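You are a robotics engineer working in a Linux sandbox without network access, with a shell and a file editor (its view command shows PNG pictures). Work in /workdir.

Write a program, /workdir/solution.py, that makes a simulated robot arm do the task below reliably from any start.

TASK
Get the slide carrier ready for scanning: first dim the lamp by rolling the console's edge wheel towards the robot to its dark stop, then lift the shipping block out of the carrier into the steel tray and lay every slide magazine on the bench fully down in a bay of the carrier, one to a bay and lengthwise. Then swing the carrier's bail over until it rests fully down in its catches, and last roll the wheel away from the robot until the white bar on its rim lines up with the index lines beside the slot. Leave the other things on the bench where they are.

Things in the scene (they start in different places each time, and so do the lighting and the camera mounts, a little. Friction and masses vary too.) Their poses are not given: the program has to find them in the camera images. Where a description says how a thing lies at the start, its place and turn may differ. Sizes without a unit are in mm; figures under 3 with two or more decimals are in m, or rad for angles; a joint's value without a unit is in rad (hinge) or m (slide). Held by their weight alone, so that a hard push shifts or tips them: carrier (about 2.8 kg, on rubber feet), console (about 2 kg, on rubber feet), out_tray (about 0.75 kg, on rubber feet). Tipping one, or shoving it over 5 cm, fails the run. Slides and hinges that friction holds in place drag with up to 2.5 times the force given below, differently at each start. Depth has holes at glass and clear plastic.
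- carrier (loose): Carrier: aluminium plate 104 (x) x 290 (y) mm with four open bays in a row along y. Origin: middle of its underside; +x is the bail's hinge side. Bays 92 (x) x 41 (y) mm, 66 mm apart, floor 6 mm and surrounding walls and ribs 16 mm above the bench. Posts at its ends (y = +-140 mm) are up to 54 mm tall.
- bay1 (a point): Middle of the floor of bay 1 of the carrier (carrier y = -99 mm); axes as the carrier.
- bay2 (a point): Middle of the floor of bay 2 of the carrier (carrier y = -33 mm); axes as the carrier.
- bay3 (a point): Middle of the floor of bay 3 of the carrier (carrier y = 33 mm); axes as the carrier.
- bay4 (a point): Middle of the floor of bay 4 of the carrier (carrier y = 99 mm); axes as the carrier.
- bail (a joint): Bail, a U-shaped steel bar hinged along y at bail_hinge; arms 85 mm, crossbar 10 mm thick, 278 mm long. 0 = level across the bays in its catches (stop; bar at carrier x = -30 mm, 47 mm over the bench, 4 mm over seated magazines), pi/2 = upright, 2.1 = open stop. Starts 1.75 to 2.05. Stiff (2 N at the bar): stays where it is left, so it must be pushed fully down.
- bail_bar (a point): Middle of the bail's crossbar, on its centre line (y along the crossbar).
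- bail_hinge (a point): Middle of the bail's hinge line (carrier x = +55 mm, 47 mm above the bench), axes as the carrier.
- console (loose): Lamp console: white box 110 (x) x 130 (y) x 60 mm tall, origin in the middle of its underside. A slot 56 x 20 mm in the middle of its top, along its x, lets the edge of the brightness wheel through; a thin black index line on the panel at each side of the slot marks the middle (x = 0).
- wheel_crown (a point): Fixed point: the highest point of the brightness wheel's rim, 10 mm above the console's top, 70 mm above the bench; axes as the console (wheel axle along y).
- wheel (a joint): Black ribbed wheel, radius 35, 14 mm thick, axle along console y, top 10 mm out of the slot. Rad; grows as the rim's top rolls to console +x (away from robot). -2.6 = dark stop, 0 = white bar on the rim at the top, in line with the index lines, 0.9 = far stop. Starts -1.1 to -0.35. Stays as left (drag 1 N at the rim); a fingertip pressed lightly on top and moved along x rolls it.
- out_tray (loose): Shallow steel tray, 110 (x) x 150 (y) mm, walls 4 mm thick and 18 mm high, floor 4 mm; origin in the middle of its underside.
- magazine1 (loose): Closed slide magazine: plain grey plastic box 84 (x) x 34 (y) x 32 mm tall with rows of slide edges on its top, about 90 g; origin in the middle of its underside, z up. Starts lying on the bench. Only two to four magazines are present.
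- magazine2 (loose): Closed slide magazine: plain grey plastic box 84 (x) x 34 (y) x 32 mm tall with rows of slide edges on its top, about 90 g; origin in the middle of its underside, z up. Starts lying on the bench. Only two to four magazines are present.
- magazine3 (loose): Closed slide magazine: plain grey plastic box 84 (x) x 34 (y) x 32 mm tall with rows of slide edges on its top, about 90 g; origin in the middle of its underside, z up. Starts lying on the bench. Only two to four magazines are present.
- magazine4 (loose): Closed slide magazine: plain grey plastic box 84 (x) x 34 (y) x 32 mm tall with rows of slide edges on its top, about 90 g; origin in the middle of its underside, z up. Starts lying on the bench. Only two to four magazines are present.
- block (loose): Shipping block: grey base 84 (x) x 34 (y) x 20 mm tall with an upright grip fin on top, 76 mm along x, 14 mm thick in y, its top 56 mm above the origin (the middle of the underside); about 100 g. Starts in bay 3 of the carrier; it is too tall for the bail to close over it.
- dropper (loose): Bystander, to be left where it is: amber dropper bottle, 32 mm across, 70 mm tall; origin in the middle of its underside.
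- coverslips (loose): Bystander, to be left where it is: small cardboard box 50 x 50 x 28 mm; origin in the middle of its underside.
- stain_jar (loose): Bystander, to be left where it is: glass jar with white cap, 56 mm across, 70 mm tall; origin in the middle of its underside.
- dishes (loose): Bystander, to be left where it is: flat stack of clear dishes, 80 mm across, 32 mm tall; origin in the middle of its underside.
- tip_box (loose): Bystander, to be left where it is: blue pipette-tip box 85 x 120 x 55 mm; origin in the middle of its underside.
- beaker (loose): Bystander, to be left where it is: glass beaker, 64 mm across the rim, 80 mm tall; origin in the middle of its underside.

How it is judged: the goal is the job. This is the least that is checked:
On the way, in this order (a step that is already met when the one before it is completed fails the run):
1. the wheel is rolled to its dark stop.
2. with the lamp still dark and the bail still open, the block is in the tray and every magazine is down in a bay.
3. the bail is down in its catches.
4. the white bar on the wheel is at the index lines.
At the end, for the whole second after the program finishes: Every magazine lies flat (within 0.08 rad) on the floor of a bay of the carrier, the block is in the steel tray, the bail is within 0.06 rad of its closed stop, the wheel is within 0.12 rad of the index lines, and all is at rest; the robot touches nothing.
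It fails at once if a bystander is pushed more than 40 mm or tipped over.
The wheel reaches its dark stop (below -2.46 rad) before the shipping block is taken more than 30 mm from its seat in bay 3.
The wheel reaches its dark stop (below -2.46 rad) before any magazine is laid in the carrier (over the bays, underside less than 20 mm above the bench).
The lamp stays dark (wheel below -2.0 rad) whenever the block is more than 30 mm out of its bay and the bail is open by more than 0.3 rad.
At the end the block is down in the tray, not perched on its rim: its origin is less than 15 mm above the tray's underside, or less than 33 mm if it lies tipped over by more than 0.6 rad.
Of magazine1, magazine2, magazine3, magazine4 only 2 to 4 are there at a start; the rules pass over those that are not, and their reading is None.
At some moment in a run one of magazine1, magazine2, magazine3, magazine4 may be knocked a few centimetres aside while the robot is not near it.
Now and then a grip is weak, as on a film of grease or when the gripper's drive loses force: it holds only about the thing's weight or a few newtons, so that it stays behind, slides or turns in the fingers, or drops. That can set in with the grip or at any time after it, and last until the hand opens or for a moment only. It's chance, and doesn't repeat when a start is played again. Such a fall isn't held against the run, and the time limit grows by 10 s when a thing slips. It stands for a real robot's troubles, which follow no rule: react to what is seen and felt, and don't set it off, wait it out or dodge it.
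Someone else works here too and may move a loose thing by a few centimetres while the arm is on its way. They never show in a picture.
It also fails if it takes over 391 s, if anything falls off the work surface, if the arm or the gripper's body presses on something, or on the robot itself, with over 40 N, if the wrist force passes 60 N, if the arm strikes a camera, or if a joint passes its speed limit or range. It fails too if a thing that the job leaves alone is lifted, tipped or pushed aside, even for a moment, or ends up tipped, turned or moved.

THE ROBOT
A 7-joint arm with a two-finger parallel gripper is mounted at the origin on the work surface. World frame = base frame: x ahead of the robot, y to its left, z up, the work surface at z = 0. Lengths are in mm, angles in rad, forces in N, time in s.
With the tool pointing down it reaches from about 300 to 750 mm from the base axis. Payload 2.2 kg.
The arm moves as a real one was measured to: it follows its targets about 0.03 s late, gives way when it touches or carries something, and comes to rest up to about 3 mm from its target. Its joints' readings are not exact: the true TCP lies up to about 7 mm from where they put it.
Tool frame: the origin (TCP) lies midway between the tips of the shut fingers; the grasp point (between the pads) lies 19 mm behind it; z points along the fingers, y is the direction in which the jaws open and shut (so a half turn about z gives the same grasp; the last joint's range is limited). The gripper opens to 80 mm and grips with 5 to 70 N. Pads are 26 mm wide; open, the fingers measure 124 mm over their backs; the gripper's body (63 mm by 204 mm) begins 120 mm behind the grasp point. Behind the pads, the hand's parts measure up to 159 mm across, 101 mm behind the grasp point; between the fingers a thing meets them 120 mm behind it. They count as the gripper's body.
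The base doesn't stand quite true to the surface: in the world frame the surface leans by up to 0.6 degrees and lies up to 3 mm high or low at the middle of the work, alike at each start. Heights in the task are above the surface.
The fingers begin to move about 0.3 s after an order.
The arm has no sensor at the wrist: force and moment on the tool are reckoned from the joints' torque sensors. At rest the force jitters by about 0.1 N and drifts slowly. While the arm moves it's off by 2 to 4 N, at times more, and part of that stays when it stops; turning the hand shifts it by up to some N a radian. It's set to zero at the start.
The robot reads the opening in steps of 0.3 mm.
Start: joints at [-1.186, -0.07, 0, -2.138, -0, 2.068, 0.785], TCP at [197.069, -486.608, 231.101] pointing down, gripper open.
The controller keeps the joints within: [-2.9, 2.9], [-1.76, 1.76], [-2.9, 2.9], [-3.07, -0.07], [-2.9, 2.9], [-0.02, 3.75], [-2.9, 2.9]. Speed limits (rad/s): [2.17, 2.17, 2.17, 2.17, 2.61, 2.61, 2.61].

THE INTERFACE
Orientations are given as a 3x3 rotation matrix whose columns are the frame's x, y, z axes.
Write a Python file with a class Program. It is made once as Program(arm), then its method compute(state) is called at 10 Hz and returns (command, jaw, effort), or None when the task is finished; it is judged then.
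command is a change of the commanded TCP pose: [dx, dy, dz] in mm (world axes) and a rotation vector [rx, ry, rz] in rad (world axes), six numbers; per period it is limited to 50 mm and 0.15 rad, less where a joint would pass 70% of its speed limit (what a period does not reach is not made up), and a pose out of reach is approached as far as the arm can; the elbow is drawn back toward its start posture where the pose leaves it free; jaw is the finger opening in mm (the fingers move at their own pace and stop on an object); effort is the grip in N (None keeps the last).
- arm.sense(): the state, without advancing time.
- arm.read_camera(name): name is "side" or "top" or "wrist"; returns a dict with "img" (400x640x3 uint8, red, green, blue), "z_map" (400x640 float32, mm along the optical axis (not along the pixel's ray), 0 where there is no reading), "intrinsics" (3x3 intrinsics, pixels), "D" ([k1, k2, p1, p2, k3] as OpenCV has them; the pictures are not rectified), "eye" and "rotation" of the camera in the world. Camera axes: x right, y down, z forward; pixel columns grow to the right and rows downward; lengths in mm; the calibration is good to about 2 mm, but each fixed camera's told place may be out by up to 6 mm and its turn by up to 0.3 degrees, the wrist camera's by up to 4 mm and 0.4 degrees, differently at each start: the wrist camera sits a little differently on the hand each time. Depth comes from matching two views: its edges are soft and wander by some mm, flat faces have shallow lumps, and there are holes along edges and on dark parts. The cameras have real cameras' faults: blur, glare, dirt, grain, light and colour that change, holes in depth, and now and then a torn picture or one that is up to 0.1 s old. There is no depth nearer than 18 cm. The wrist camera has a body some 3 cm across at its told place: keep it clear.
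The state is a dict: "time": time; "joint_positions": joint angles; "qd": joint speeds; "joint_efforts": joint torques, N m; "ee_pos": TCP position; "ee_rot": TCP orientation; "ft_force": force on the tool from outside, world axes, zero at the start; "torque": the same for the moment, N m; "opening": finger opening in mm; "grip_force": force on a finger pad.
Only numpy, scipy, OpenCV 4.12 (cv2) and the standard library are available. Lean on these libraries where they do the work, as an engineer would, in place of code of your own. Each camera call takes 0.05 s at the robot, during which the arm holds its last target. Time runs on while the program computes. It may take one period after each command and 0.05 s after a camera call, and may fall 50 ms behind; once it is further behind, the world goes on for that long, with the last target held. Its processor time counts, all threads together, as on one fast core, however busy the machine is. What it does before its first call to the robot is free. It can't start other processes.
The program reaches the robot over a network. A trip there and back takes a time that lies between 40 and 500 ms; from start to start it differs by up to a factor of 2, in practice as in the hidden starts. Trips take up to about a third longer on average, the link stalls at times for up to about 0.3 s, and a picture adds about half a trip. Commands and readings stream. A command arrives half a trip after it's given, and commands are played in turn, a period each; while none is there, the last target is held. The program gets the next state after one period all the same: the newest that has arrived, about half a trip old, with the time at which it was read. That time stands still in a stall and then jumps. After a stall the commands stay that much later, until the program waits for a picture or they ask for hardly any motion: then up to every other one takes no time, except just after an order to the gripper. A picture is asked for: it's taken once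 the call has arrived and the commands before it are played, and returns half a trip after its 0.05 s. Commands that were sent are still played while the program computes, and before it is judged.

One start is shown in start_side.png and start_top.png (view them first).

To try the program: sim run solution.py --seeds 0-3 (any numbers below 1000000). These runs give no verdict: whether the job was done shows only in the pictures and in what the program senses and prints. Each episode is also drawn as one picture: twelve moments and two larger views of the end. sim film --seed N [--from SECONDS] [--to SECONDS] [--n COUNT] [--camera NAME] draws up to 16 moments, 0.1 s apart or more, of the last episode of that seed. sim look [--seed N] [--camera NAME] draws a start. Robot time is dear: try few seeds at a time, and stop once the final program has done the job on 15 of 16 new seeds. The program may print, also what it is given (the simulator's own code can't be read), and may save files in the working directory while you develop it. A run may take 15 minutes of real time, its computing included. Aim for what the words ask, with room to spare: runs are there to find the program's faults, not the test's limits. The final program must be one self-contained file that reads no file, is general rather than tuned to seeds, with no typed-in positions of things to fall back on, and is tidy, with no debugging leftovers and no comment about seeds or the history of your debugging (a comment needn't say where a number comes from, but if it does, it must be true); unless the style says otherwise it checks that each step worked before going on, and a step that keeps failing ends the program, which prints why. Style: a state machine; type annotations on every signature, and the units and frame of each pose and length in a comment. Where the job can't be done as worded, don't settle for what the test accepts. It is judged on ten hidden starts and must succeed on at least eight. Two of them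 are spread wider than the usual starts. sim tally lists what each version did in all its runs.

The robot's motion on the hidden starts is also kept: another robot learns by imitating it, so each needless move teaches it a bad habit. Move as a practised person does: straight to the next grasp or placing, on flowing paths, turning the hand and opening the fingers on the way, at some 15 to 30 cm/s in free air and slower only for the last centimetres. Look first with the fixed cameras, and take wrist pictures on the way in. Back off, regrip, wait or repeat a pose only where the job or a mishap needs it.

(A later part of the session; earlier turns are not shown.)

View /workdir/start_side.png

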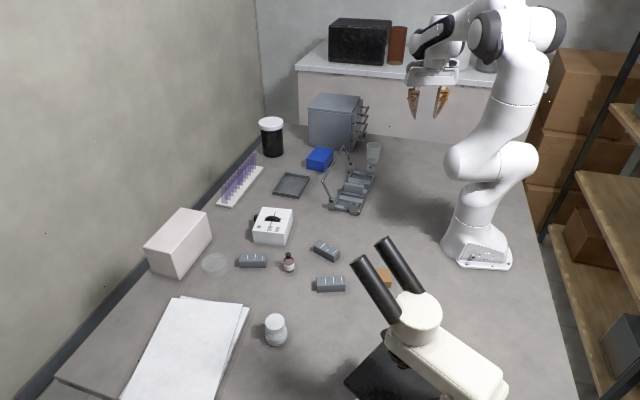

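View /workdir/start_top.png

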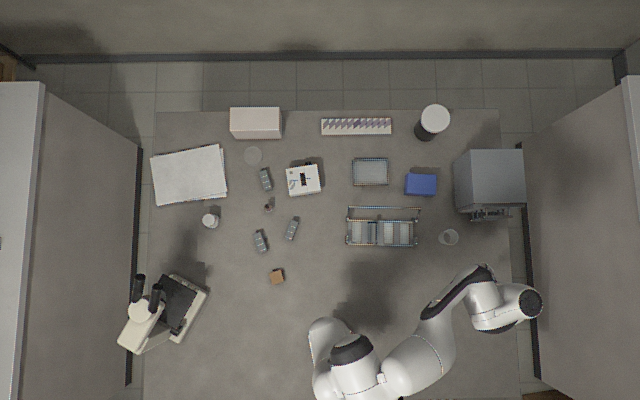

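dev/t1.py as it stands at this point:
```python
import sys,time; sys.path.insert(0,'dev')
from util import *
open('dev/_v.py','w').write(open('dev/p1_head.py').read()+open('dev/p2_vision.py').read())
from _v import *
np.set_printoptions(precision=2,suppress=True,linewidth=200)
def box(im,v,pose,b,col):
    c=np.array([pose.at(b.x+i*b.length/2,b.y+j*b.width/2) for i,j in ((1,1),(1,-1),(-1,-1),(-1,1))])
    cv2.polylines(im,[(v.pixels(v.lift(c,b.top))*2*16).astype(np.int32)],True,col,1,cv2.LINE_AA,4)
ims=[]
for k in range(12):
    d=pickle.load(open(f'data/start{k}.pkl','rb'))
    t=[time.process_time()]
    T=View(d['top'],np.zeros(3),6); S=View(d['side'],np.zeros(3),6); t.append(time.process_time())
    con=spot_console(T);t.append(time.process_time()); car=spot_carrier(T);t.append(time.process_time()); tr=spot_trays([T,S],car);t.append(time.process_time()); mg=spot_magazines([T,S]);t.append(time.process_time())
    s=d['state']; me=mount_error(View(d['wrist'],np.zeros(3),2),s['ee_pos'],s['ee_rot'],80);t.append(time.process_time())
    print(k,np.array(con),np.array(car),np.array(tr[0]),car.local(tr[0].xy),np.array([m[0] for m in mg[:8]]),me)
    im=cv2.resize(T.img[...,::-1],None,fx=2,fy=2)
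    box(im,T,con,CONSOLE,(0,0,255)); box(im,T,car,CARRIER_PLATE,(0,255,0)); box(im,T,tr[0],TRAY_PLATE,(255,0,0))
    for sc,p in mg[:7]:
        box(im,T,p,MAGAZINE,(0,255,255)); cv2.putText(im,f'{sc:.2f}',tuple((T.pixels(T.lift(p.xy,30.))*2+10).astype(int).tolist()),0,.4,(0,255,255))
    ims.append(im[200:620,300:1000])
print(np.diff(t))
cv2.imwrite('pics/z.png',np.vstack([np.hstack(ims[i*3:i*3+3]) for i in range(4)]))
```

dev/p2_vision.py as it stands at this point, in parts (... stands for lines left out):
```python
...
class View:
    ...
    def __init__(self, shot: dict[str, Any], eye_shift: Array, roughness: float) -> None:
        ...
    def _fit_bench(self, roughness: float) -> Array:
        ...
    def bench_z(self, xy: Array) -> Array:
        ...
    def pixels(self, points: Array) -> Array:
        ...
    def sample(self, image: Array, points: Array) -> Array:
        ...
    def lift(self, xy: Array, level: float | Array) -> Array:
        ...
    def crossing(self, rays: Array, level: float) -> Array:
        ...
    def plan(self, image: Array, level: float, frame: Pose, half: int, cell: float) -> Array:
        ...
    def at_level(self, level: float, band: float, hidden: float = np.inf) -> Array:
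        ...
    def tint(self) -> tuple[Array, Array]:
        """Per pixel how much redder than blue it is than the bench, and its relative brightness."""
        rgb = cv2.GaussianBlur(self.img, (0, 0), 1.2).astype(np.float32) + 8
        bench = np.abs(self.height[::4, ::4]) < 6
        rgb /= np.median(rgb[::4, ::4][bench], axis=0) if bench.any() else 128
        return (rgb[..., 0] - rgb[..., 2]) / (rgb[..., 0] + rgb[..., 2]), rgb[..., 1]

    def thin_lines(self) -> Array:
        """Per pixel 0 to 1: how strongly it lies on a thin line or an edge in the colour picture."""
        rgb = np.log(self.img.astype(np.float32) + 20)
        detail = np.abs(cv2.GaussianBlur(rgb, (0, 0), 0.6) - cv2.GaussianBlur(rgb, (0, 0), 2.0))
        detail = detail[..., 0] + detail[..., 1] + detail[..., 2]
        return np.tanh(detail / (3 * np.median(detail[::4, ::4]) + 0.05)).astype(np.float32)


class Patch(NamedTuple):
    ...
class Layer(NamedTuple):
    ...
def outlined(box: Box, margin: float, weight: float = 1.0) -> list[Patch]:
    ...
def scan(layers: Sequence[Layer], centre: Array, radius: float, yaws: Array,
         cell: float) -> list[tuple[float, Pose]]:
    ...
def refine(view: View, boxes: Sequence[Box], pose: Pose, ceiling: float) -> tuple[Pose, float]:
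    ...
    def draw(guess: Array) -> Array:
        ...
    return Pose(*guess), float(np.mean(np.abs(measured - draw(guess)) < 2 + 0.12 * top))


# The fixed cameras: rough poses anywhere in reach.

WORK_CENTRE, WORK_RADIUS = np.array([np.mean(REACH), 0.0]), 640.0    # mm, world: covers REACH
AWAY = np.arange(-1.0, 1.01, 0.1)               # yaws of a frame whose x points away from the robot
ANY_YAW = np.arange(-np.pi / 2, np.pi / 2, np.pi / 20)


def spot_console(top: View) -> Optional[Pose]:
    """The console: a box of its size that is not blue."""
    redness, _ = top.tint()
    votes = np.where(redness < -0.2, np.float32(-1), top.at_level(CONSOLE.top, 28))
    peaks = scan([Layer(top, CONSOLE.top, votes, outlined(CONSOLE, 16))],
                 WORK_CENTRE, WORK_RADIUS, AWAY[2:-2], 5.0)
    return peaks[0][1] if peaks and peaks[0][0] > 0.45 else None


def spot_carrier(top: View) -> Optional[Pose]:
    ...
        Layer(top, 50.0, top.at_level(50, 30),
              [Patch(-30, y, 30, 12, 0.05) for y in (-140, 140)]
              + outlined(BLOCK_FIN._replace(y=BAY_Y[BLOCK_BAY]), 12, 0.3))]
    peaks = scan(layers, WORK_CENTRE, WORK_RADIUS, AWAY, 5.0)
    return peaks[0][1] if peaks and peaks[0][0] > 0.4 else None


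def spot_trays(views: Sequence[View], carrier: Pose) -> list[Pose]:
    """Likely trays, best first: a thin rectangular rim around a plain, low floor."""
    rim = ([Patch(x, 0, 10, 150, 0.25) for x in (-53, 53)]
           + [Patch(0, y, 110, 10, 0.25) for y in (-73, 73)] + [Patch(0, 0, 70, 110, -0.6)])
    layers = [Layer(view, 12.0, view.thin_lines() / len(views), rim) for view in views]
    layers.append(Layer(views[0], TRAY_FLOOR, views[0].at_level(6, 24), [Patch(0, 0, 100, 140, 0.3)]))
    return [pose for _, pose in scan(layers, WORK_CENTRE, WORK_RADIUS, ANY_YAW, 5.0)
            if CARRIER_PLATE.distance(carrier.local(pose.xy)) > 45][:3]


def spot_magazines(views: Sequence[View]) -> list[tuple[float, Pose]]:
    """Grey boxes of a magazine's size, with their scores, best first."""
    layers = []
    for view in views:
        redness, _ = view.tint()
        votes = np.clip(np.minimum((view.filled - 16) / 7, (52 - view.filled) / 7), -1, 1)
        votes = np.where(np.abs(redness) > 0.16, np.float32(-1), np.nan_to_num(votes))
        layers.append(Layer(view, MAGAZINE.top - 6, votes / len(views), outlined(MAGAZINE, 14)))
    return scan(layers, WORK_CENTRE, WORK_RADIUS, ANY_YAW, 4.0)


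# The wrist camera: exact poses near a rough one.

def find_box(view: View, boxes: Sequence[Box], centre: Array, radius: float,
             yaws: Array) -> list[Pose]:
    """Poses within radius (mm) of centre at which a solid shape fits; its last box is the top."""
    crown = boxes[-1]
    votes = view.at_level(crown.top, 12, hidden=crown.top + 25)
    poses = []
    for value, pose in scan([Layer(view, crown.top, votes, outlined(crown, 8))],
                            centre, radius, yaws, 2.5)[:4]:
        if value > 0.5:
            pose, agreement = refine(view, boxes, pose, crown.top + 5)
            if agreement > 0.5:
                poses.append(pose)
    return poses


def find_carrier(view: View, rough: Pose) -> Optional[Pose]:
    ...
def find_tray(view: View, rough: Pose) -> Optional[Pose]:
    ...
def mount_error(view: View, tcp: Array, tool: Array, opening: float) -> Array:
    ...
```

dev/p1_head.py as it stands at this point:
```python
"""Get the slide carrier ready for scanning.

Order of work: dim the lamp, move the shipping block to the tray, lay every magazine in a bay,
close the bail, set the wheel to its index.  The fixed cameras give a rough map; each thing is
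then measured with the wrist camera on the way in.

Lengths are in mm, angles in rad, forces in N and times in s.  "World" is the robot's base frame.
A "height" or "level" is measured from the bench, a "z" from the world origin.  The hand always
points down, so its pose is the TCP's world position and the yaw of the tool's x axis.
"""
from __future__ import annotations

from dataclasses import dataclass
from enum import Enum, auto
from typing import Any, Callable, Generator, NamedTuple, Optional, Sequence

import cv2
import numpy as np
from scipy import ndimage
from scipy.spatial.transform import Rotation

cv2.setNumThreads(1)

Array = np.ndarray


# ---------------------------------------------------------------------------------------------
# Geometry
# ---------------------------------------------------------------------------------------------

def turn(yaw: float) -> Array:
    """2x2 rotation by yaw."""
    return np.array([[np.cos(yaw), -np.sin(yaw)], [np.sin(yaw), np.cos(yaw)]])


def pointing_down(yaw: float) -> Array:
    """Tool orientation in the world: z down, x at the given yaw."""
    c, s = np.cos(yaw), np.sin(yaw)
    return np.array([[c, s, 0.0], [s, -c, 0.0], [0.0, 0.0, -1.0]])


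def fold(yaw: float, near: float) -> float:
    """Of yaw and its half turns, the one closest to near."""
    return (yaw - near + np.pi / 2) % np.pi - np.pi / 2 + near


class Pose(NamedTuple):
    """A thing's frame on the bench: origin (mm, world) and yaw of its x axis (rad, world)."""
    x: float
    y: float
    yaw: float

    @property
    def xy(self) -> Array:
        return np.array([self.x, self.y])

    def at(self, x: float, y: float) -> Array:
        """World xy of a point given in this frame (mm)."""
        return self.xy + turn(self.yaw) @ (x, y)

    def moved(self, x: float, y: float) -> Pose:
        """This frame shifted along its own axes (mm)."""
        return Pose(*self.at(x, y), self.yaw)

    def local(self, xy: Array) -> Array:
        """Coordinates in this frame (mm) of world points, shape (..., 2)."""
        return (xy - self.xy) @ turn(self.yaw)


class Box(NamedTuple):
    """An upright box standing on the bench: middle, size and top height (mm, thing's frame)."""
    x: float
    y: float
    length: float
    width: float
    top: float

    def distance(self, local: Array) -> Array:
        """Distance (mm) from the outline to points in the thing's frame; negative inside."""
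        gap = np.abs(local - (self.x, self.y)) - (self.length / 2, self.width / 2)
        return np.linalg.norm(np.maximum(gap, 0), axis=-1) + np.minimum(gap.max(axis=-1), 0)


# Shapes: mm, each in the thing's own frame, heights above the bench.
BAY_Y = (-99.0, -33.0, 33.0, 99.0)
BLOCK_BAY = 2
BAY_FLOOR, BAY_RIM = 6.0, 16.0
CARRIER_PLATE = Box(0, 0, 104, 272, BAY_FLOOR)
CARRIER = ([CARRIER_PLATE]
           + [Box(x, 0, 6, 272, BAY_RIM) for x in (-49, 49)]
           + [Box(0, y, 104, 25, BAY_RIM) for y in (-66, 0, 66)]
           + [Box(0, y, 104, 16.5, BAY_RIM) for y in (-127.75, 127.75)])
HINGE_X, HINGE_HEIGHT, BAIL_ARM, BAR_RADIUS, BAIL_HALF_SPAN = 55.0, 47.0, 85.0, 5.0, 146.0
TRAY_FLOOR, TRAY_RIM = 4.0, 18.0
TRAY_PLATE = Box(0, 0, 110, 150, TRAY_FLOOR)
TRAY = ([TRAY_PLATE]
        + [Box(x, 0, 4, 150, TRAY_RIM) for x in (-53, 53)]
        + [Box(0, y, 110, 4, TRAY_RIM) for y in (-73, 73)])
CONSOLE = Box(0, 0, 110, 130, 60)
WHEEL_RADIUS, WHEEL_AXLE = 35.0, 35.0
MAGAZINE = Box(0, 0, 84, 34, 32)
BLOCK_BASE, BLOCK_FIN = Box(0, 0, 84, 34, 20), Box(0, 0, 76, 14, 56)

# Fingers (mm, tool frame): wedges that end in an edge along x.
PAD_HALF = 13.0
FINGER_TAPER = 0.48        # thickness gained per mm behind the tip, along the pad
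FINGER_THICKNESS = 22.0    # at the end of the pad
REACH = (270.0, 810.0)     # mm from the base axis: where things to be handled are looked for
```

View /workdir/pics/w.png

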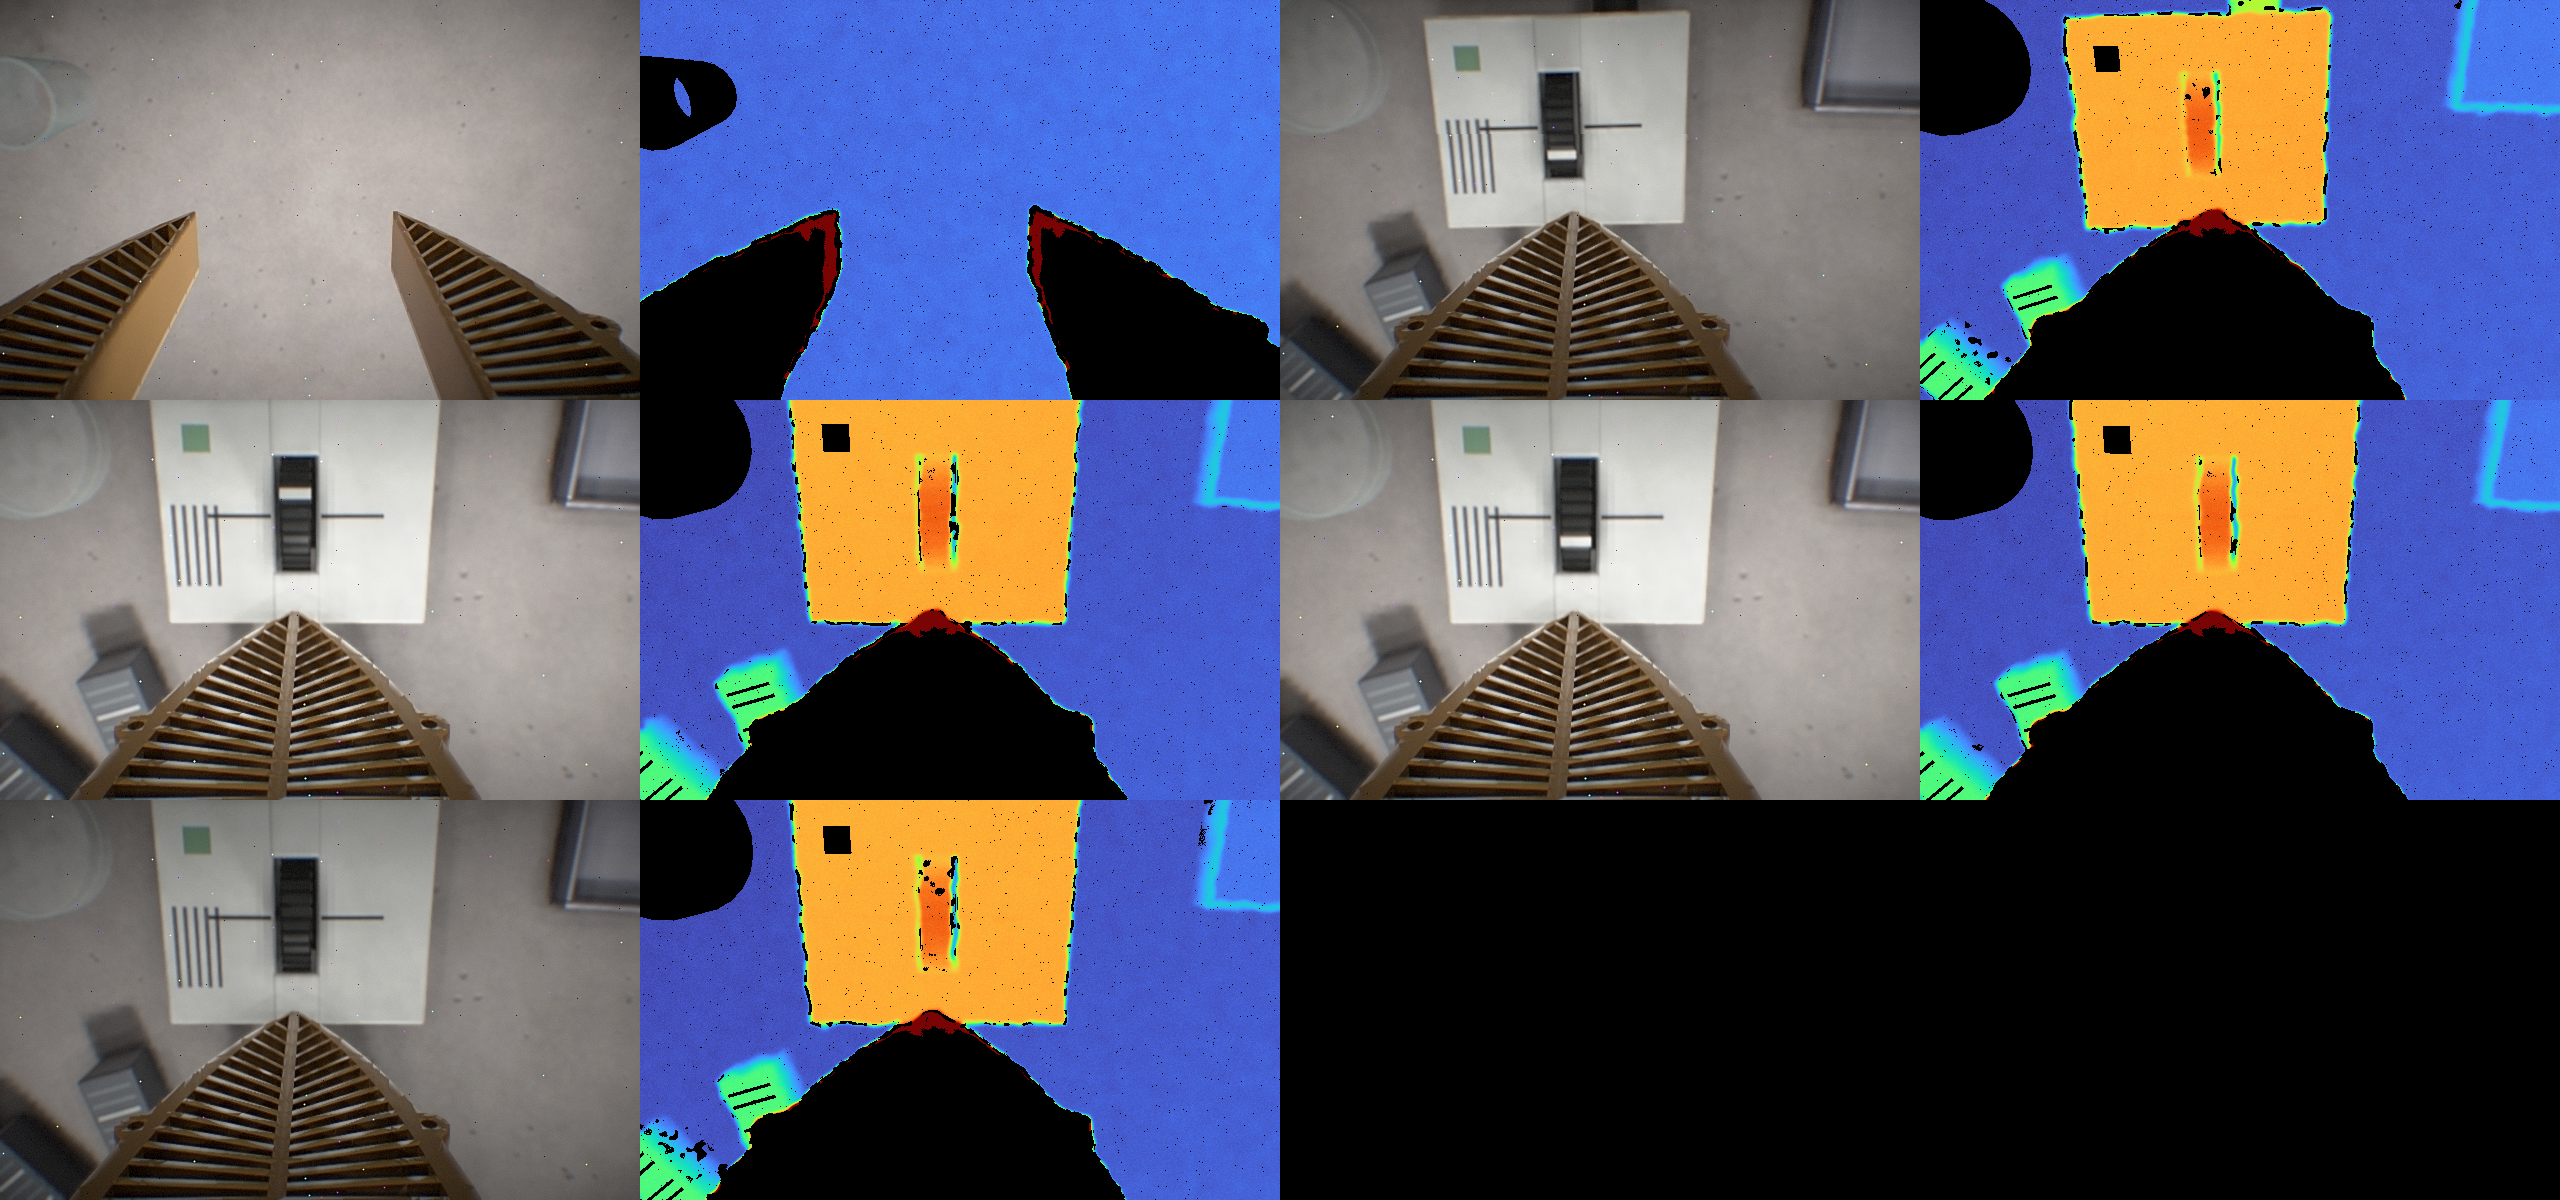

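```bash
cd /workdir; python3 - <<'EOF'
s=open('dev/p2_vision.py').read()
a=s.index('def spot_trays'); b=s.index('# The wrist camera: exact')
s=s[:a]+'''def spot_trays(views: Sequence[View], carrier: Pose) -> list[Pose]:
    """Likely trays, best first: a low, thin, rectangular rim that shows on all four sides."""
    rim = ([Patch(x, 0, 10, 150, 0.25) for x in (-53, 53)]
           + [Patch(0, y, 110, 10, 0.25) for y in (-73, 73)] + [Patch(0, 0, 70, 110, -0.4)])
    layers = []
    for view in views:
        tall = cv2.dilate((~(view.filled < 32)).astype(np.uint8), np.ones((5, 5))) > 0
        lines = np.where(tall, np.float32(0.3), view.thin_lines())
        layers.append(Layer(view, 12.0, lines / len(views), rim))
    rated = []
    for value, pose in scan(layers, WORK_CENTRE, WORK_RADIUS, ANY_YAW[::2] / 1.0, 5.0)[:0]:
        pass
    for value, pose in scan(layers, WORK_CENTRE, WORK_RADIUS, FINE_YAW, 5.0):
        if CARRIER_PLATE.distance(carrier.local(pose.xy)) > 45:
            rated.append((value, pose))
    return rated[:3]


def spot_magazines(views: Sequence[View], carrier: Pose, console: Pose,
                   tray: Pose) -> list[Pose]:
    """Grey boxes of a magazine's size that lie clear of the three large things."""
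    layers = []
    for view in views:
        redness, _ = view.tint()
        votes = np.clip(np.minimum((view.filled - 16) / 7, (52 - view.filled) / 7), -1, 1)
        votes = np.where(np.abs(redness) > 0.2, np.float32(-1), np.nan_to_num(votes))
        layers.append(Layer(view, MAGAZINE.top - 6, votes / len(views), outlined(MAGAZINE, 14)))
    taken = ((carrier, Box(24, 0, 152, 2 * BAIL_HALF_SPAN, 0)), (console, CONSOLE), (tray, TRAY_PLATE))
    return [(value, pose) for value, pose in scan(layers, WORK_CENTRE, WORK_RADIUS, ANY_YAW, 4.0)
            if all(box.distance(frame.local(pose.xy)) > 14 for frame, box in taken)]


'''+s[b:]
s=s.replace('''    for value, pose in scan(layers, WORK_CENTRE, WORK_RADIUS, ANY_YAW[::2] / 1.0, 5.0)[:0]:
        pass
''','')
s=s.replace("ANY_YAW = np.arange(-np.pi / 2, np.pi / 2, np.pi / 20)\n","ANY_YAW = np.arange(-np.pi / 2, np.pi / 2, np.pi / 20)\nFINE_YAW = np.arange(-0.8,0.81,0.08)\n")
open('dev/p2_vision.py','w').write(s)
s=open('dev/t1.py').read()
s=s.replace("mg=spot_magazines([T,S])","trs=tr; tr=[p for v,p in tr]; mg=spot_magazines([T,S],car,con,tr[0])").replace("print(k,np.array(con),np.array(car),np.array(tr[0]),car.local(tr[0].xy),","print(k,[(round(v,2),np.array(p)) for v,p in trs],")
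open('dev/t1.py','w').write(s)
EOF
python3 dev/t1.py | sed 's/array//g'
```

View /workdir/pics/z.png

```text
0 [(0.6, ([ 657.2 , -164.89,   -0.08])), (0.54, ([ 775., -170.,   -0.])), (0.51, ([615.75, 503.5 ,   0.16]))] [0.6  0.6  0.32 0.3  0.28 0.25 0.25 0.24] [ 3.62 -1.38  0.  ]
1 [(0.7, ([ 616.78, -144.33,    0.08])), (0.5, ([619.89, 509.23,   0.16])), (0.48, ([612.76, -82.65,  -0.16]))] [0.61 0.55 0.49 0.33 0.28 0.28 0.28 0.26] [ 1.62 -0.5   0.  ]
2 [(0.53, ([ 658.06, -221.27,    0.08])), (0.5, ([ 765., -195.,   -0.])), (0.48, ([ 771.34, -229.79,   -0.16]))] [0.65 0.59 0.56 0.5  0.25 0.24 0.23] [2.75 2.5  0.  ]
3 [(0.6, ([ 654.67, -241.61,    0.08])), (0.5, ([630.56, 505.89,   0.16])), (0.44, ([605.92, -88.2 ,  -0.24]))] [0.65 0.64 0.52 0.31 0.26 0.24] [ 3.38 -1.25  0.  ]
4 [(0.58, ([705., -60.,  -0.])), (0.49, ([615.07, 502.61,   0.08])), (0.47, ([785.63, -60.56,   0.08]))] [0.64 0.58 0.58 0.57 0.38 0.31 0.3  0.29] [-0.38 -0.5   0.  ]
5 [(0.5, ([ 771.28, -131.94,    0.08])), (0.48, ([775.64, -64.04,  -0.08])), (0.46, ([ 658.84, -105.84,    0.08]))] [0.63 0.61 0.6  0.59 0.35 0.32 0.3  0.23] [ 2.12 -1.25  0.  ]
6 [(0.6, ([ 630.13, -123.19,    0.08])), (0.46, ([616.5 , 507.74,   0.24])), (0.44, ([ 625.37, -390.91,    0.24]))] [0.64 0.6  0.58 0.45 0.31 0.24 0.23] [-2.25 -1.5   0.  ]
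7 [(0.59, ([ 627.36, -213.7 ,    0.08])), (0.49, ([ 596.85, -223.59,   -0.8 ])), (0.48, ([ 721.92, -350.93,    0.8 ]))] [0.62 0.6  0.6  0.6  0.32 0.32 0.29 0.24] [1.38 0.62 0.  ]
8 [(0.65, ([ 642.62, -284.11,   -0.08])), (0.5, ([618.88, 498.02,   0.24])), (0.46, ([ 645., -425.,   -0.]))] [0.62 0.59 0.58 0.24 0.23 0.22 0.21] [2.38 0.88 0.  ]
9 [(0.58, ([ 668.22, -160.27,    0.08])), (0.49, ([620.69, 504.3 ,   0.16])), (0.45, ([ 780., -170.,   -0.]))] [0.64 0.6  0.6  0.29 0.29 0.29 0.28 0.27] [ 0.88 -2.    0.  ]
10 [(0.71, ([ 614.06, -145.05,    0.16])), (0.49, ([620.69, 504.3 ,   0.16])), (0.49, ([ 521.36, -256.32,   -0.72]))] [0.67 0.61 0.58 0.31 0.3  0.3  0.27 0.25] [3.   2.12 0.  ]
11 [(0.6, ([ 625., -225.,   -0.])), (0.5, ([615.07, 502.61,   0.08])), (0.44, ([ 537.15, -233.44,    0.16]))] [0.61 0.55 0.53 0.46 0.28 0.27 0.27 0.23] [ 4.   -1.88  0.  ]
[0.03 0.02 0.09 0.05 0.07 0.04]
```

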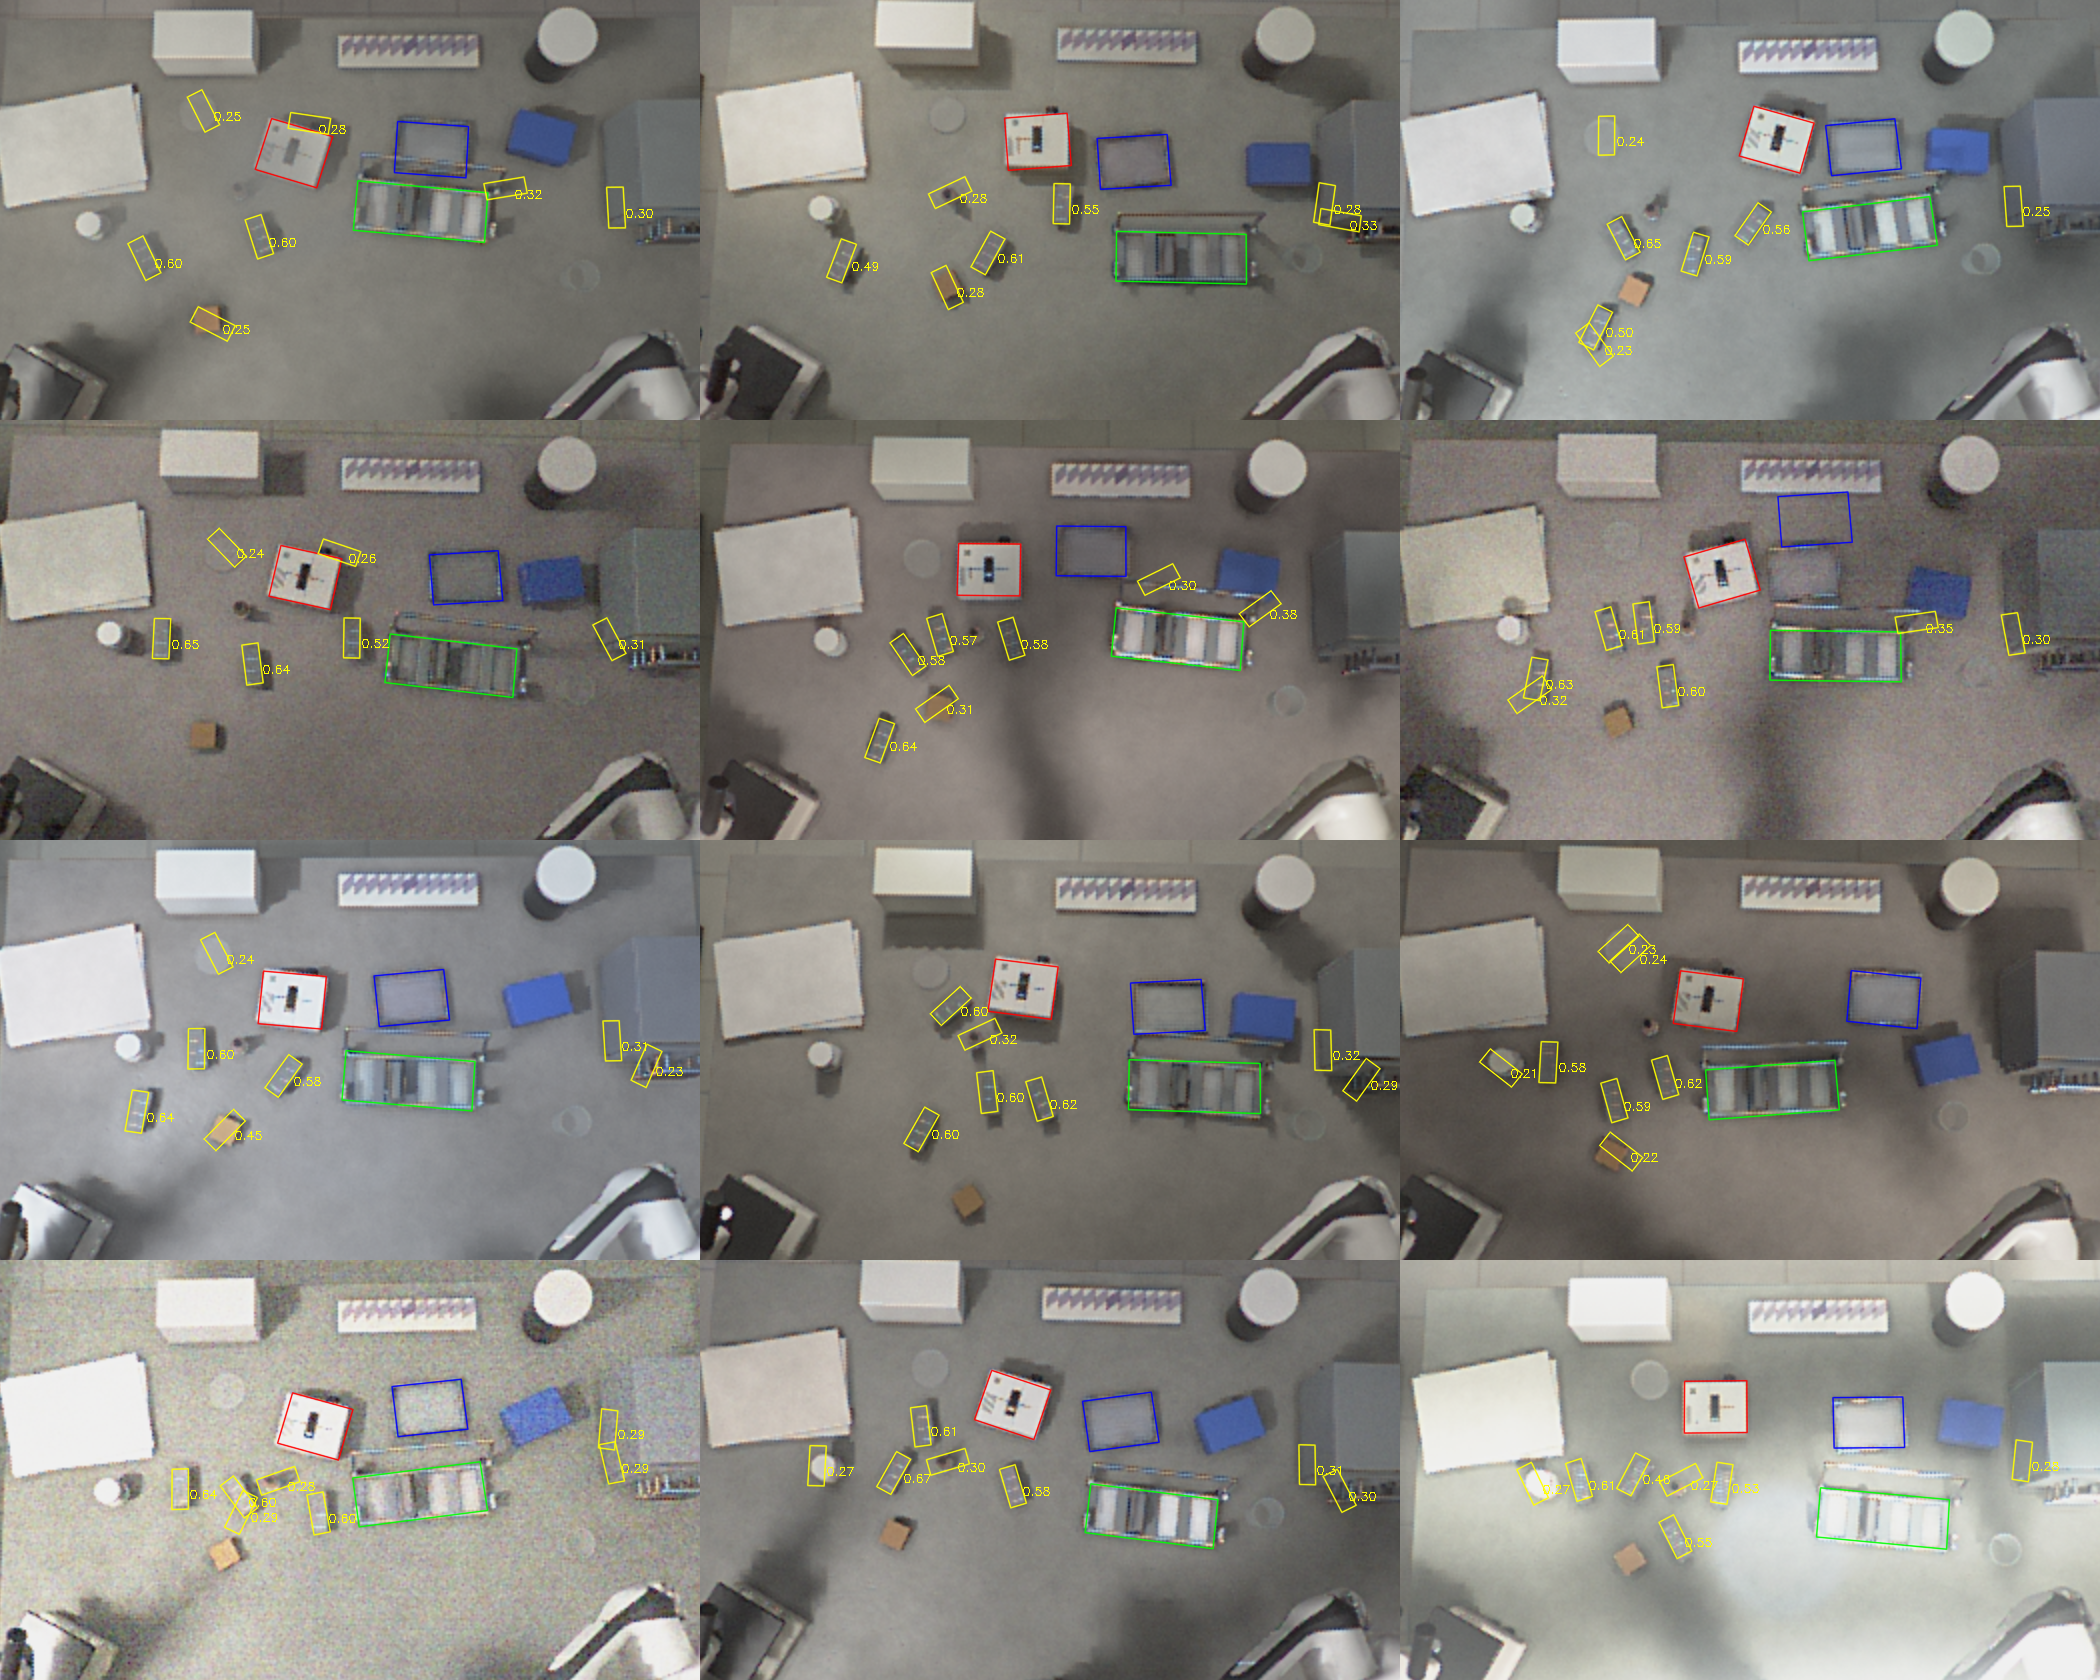

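```bash
cd /workdir; python3 - <<'EOF'
s=open('dev/p2_vision.py').read()
a=s.index('def spot_trays'); b=s.index('# The wrist camera: exact')
s=s[:a]+'''def spot_trays(views: Sequence[View], carrier: Pose) -> list[Pose]:
    """Likely trays, best first: a thin rectangular rim around a slightly raised floor."""
    rim = ([Patch(x, 0, 10, 150, 0.25) for x in (-53, 53)]
           + [Patch(0, y, 110, 10, 0.25) for y in (-73, 73)] + [Patch(0, 0, 70, 110, -0.4)])
    layers = []
    for view in views:
        tall = cv2.dilate((~(view.filled < 32)).astype(np.uint8), np.ones((5, 5))) > 0
        lines = np.where(tall, np.float32(0.3), view.thin_lines())
        rise = np.where(tall, np.float32(0), np.clip(view.filled / 6, -2, 2.5))
        layers += [Layer(view, 12.0, lines / len(views), rim),
                   Layer(view, 6.0, rise / len(views), outlined(TRAY_PLATE, 25, 0.9))]
    return [(value, pose) for value, pose in scan(layers, WORK_CENTRE, WORK_RADIUS, ANY_YAW, 5.0)
            if CARRIER_PLATE.distance(carrier.local(pose.xy)) > 45][:3]


def spot_magazines(views: Sequence[View], carrier: Pose, console: Pose) -> list[Pose]:
    """Grey boxes of a magazine's size that are no part of the carrier or the console."""
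    layers = []
    for view in views:
        votes = np.clip(np.minimum((view.filled - 16) / 7, (52 - view.filled) / 7), -1, 1)
        layers.append(Layer(view, MAGAZINE.top - 6, np.nan_to_num(votes) / len(views),
                            outlined(MAGAZINE, 14)))
    top, redness = views[0], views[0].redness()
    found = []
    for value, pose in scan(layers, WORK_CENTRE, WORK_RADIUS, ANY_YAW, 4.0):
        if value < 0.25:
            break
        lid = top.lift(spread(pose, 60, 16), MAGAZINE.top)
        if (CARRIER_SURROUND.distance(carrier.local(pose.xy)) > 10
                and CONSOLE.distance(console.local(pose.xy)) > 14
                and np.mean(np.abs(top.sample(top.filled, lid) - MAGAZINE.top + 2) < 13) > 0.6
                and abs(np.median(top.sample(redness, lid))) < 0.11):
            found.append((value, pose))
    return found


'''+s[b:]
s=s.replace("FINE_YAW = np.arange(-0.8,0.81,0.08)\n","").replace("np.pi / 20)","np.pi / 24)")
a=s.index('    def tint'); b=s.index('    def thin_lines')
s=s[:a]+'''    def redness(self) -> Array:
        """Per pixel, from -1 to 1: how much more red than blue it is, taking the bench as grey."""
        rgb = cv2.GaussianBlur(self.img, (0, 0), 1.2).astype(np.float32) + 8
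        bench = np.abs(self.height[::4, ::4]) < 6
        if bench.any():
            rgb /= np.median(rgb[::4, ::4][bench], axis=0)
        return (rgb[..., 0] - rgb[..., 2]) / (rgb[..., 0] + rgb[..., 2])

'''+s[b:]
s=s.replace('''    redness, _ = top.tint()
    votes = np.where(redness < -0.2,''','''    votes = np.where(top.redness() < -0.2,''')
open('dev/p2_vision.py','w').write(s)
s=open('dev/p1_head.py').read()
s=s.replace('''class Box(NamedTuple):''','''def spread(pose: Pose, length: float, width: float) -> Array:
    """World xy of a 15 x 5 grid of points over a rectangle (mm) centred on pose."""
    grid = np.meshgrid(np.linspace(-length, length, 15) / 2, np.linspace(-width, width, 5) / 2)
    return pose.xy + np.stack(grid, axis=-1).reshape(-1, 2) @ turn(pose.yaw).T


class Box(NamedTuple):''')
s=s.replace("TRAY_FLOOR, TRAY_RIM = ","CARRIER_SURROUND = Box(8, 0, 120, 2 * BAIL_HALF_SPAN, 54)      # plate and posts\nTRAY_FLOOR, TRAY_RIM = ")
open('dev/p1_head.py','w').write(s)
s=open('dev/t1.py').read()
s=s.replace(",car,con,tr[0])",",car,con)")
open('dev/t1.py','w').write(s)
EOF
python3 dev/t1.py | sed 's/array//g'
```

```text
0 [(1.03, ([614.84, 504.08,   0.13])), (0.79, ([ 660., -165.,    0.])), (0.72, ([640.77, 484.53,   1.05]))] [0.61 0.6 ] [ 3.62 -1.38  0.  ]
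1 [(1.06, ([614.84, 504.08,   0.13])), (1.0, ([ 614.11, -141.54,    0.13])), (0.74, ([ 609.54, -106.84,   -1.44]))] [0.6  0.55 0.49] [ 1.62 -0.5   0.  ]
2 [(1.06, ([616.37, 507.04,   0.26])), (0.82, ([ 660.42, -236.91,    0.26])), (0.69, ([ 505., -415.,    0.]))] [0.65 0.59 0.56 0.5 ] [2.75 2.5  0.  ]
3 [(1.05, ([629.72, 506.04,   0.13])), (0.93, ([ 660., -240.,    0.])), (0.74, ([649.43, 479.53,   1.05]))] [0.65 0.63 0.52 0.38] [ 3.38 -1.25  0.  ]
4 [(1.07, ([615.5 , 499.12,   0.13])), (0.84, ([710.38, -68.35,   0.13])), (0.61, ([493.99, 273.51,   0.65]))] [0.64 0.58 0.57 0.57] [-0.38 -0.5   0.  ]
5 [(0.9, ([627.32, 504.8 ,   0.26])), (0.66, ([ 666.03, -114.53,    0.13])), (0.63, ([541.96, 243.82,   0.26]))] [0.62 0.62 0.6  0.6  0.32] [ 2.12 -1.25  0.  ]
6 [(1.06, ([619.15, 509.69,   0.13])), (0.86, ([ 635., -120.,    0.])), (0.61, ([620.  , -90.  ,  -1.57]))] [0.64 0.6  0.58] [-2.25 -1.5   0.  ]
7 [(1.0, ([617.66, 502.21,   0.26])), (0.84, ([ 628.86, -215.24,    0.13])), (0.69, ([ 615.  , -185.  ,   -1.57]))] [0.62 0.6  0.6  0.59] [1.38 0.62 0.  ]
8 [(1.11, ([616.15, 494.17,   0.13])), (1.02, ([ 645., -285.,    0.])), (0.56, ([ 525.86, -410.12,    0.79]))] [0.63 0.59 0.58] [2.38 0.88 0.  ]
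9 [(1.09, ([614.19, 509.04,   0.13])), (0.93, ([640.  , 490.  ,  -1.57])), (0.76, ([ 666.94, -159.8 ,    0.13]))] [0.64 0.59 0.59 0.29] [ 0.88 -2.    0.  ]
10 [(1.09, ([614.19, 509.04,   0.13])), (0.88, ([ 614.76, -146.5 ,    0.13])), (0.66, ([ 591.02, -119.36,   -1.44]))] [0.66 0.62 0.58] [3.   2.12 0.  ]
11 [(1.1, ([609.89, 503.43,   0.13])), (0.85, ([ 630., -230.,    0.])), (0.6, ([ 612.03, -202.33,   -1.44]))] [0.61 0.56 0.52 0.46] [ 4.   -1.88  0.  ]
[0.02 0.02 0.07 0.11 0.07 0.04]
```

```bash
cd /workdir; python3 - <<'EOF'
s=open('dev/p2_vision.py').read()
s=s.replace('''    return [(value, pose) for value, pose in scan(layers, WORK_CENTRE, WORK_RADIUS, ANY_YAW, 5.0)
            if CARRIER_PLATE.distance(carrier.local(pose.xy)) > 45][:3]
''','''    found = []
    for value, pose in scan(layers, WORK_CENTRE, WORK_RADIUS, ANY_YAW, 5.0)[:20]:
        floor = np.concatenate([view.sample(view.filled, view.lift(spread(pose, 70, 110), TRAY_FLOOR))
                                for view in views])
        if (CARRIER_PLATE.distance(carrier.local(pose.xy)) > 45
                and np.mean(floor < 10) > 0.5):
            found.append((value, pose, np.nanmedian(floor), np.mean(floor < 10)))
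    return found[:3]
''')
s=s.replace('''                and CONSOLE.distance(console''','''                and all(MAGAZINE.distance(other.local(pose.xy)) > 12 for _,other in found)
                and CONSOLE.distance(console''')
open('dev/p2_vision.py','w').write(s)
s=open('dev/t1.py').read()
s=s.replace("for v,p in tr]","for v,p,*_ in tr]").replace("np.array(p)) for v,p in trs]","np.array(p)[:2].round(),np.array(q)) for v,p,*q in trs],[np.array(p) for v,p in mg if v<.45]")
open('dev/t1.py','w').write(s)
EOF
python3 dev/t1.py | sed 's/array//g'
```

```text
0 [(0.49, ([ 519., -411.]), ([2.9 , 0.93])), (0.47, ([416., 385.]), ([6.61, 0.63]))] [] [0.61 0.6 ] [ 3.62 -1.38  0.  ]
1 [(1.0, ([ 614., -142.]), ([4.72, 0.93])), (0.74, ([ 610., -107.]), ([4.99, 0.91])), (0.55, ([507.,  61.]), ([2.76, 0.79]))] [] [0.6  0.55 0.49] [ 1.62 -0.5   0.  ]
2 [(0.82, ([ 660., -237.]), ([7.45, 0.74])), (0.69, ([ 505., -415.]), ([8.39, 0.62])), (0.67, ([ 659., -270.]), ([7.44, 0.69]))] [] [0.65 0.59 0.56 0.5 ] [2.75 2.5  0.  ]
3 [(0.93, ([ 660., -240.]), ([5.81, 0.81])), (0.65, ([ 640., -215.]), ([5.91, 0.71])), (0.48, ([488., 193.]), ([4.19, 0.63]))] [([ 553.93, -106.8 ,   -1.18])] [0.65 0.63 0.52 0.38] [ 3.38 -1.25  0.  ]
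4 [(0.84, ([710., -68.]), ([3.73, 0.91])), (0.6, ([417., 252.]), ([7.19, 0.58])), (0.6, ([ 724., -100.]), ([3.96, 0.89]))] [] [0.64 0.58 0.57 0.57] [-0.38 -0.5   0.  ]
5 [(0.66, ([ 666., -115.]), ([4.8 , 0.82])), (0.54, ([358., 226.]), ([4.18, 0.67])), (0.53, ([396., 204.]), ([4.63, 0.64]))] [] [0.62 0.62 0.6  0.6 ] [ 2.12 -1.25  0.  ]
6 [(0.86, ([ 635., -120.]), ([5.59, 0.81])), (0.61, ([620., -90.]), ([5.95, 0.77])), (0.59, ([ 617., -146.]), ([7.21, 0.61]))] [] [0.64 0.6  0.58] [-2.25 -1.5   0.  ]
7 [(0.84, ([ 629., -215.]), ([4.71, 0.84])), (0.69, ([ 615., -185.]), ([5.12, 0.75])), (0.65, ([469., 131.]), ([3.91, 0.69]))] [] [0.62 0.6  0.6  0.59] [1.38 0.62 0.  ]
8 [(1.02, ([ 645., -285.]), ([6.96, 0.81])), (0.54, ([325., 225.]), ([4.02, 0.65]))] [] [0.63 0.59 0.58] [2.38 0.88 0.  ]
9 [(0.76, ([ 667., -160.]), ([3.43, 0.97])), (0.57, ([ 683., -127.]), ([4.02, 0.96])), (0.5, ([ 524., -403.]), ([3.49, 0.95]))] [([ 607.48, -529.34,   -0.13])] [0.64 0.59 0.59 0.29] [ 0.88 -2.    0.  ]
10 [(0.88, ([ 615., -146.]), ([2.9 , 0.91])), (0.66, ([ 591., -119.]), ([3.25, 0.84])), (0.5, ([502., 362.]), ([4.65, 0.58]))] [] [0.66 0.62 0.58] [3.   2.12 0.  ]
11 [(0.85, ([ 630., -230.]), ([3.81, 0.97])), (0.6, ([ 612., -202.]), ([5.04, 0.91])), (0.51, ([512.,  50.]), ([3.45, 0.65]))] [] [0.61 0.56 0.52 0.46] [ 4.   -1.88  0.  ]
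[0.02 0.02 0.09 0.13 0.08 0.04]
```

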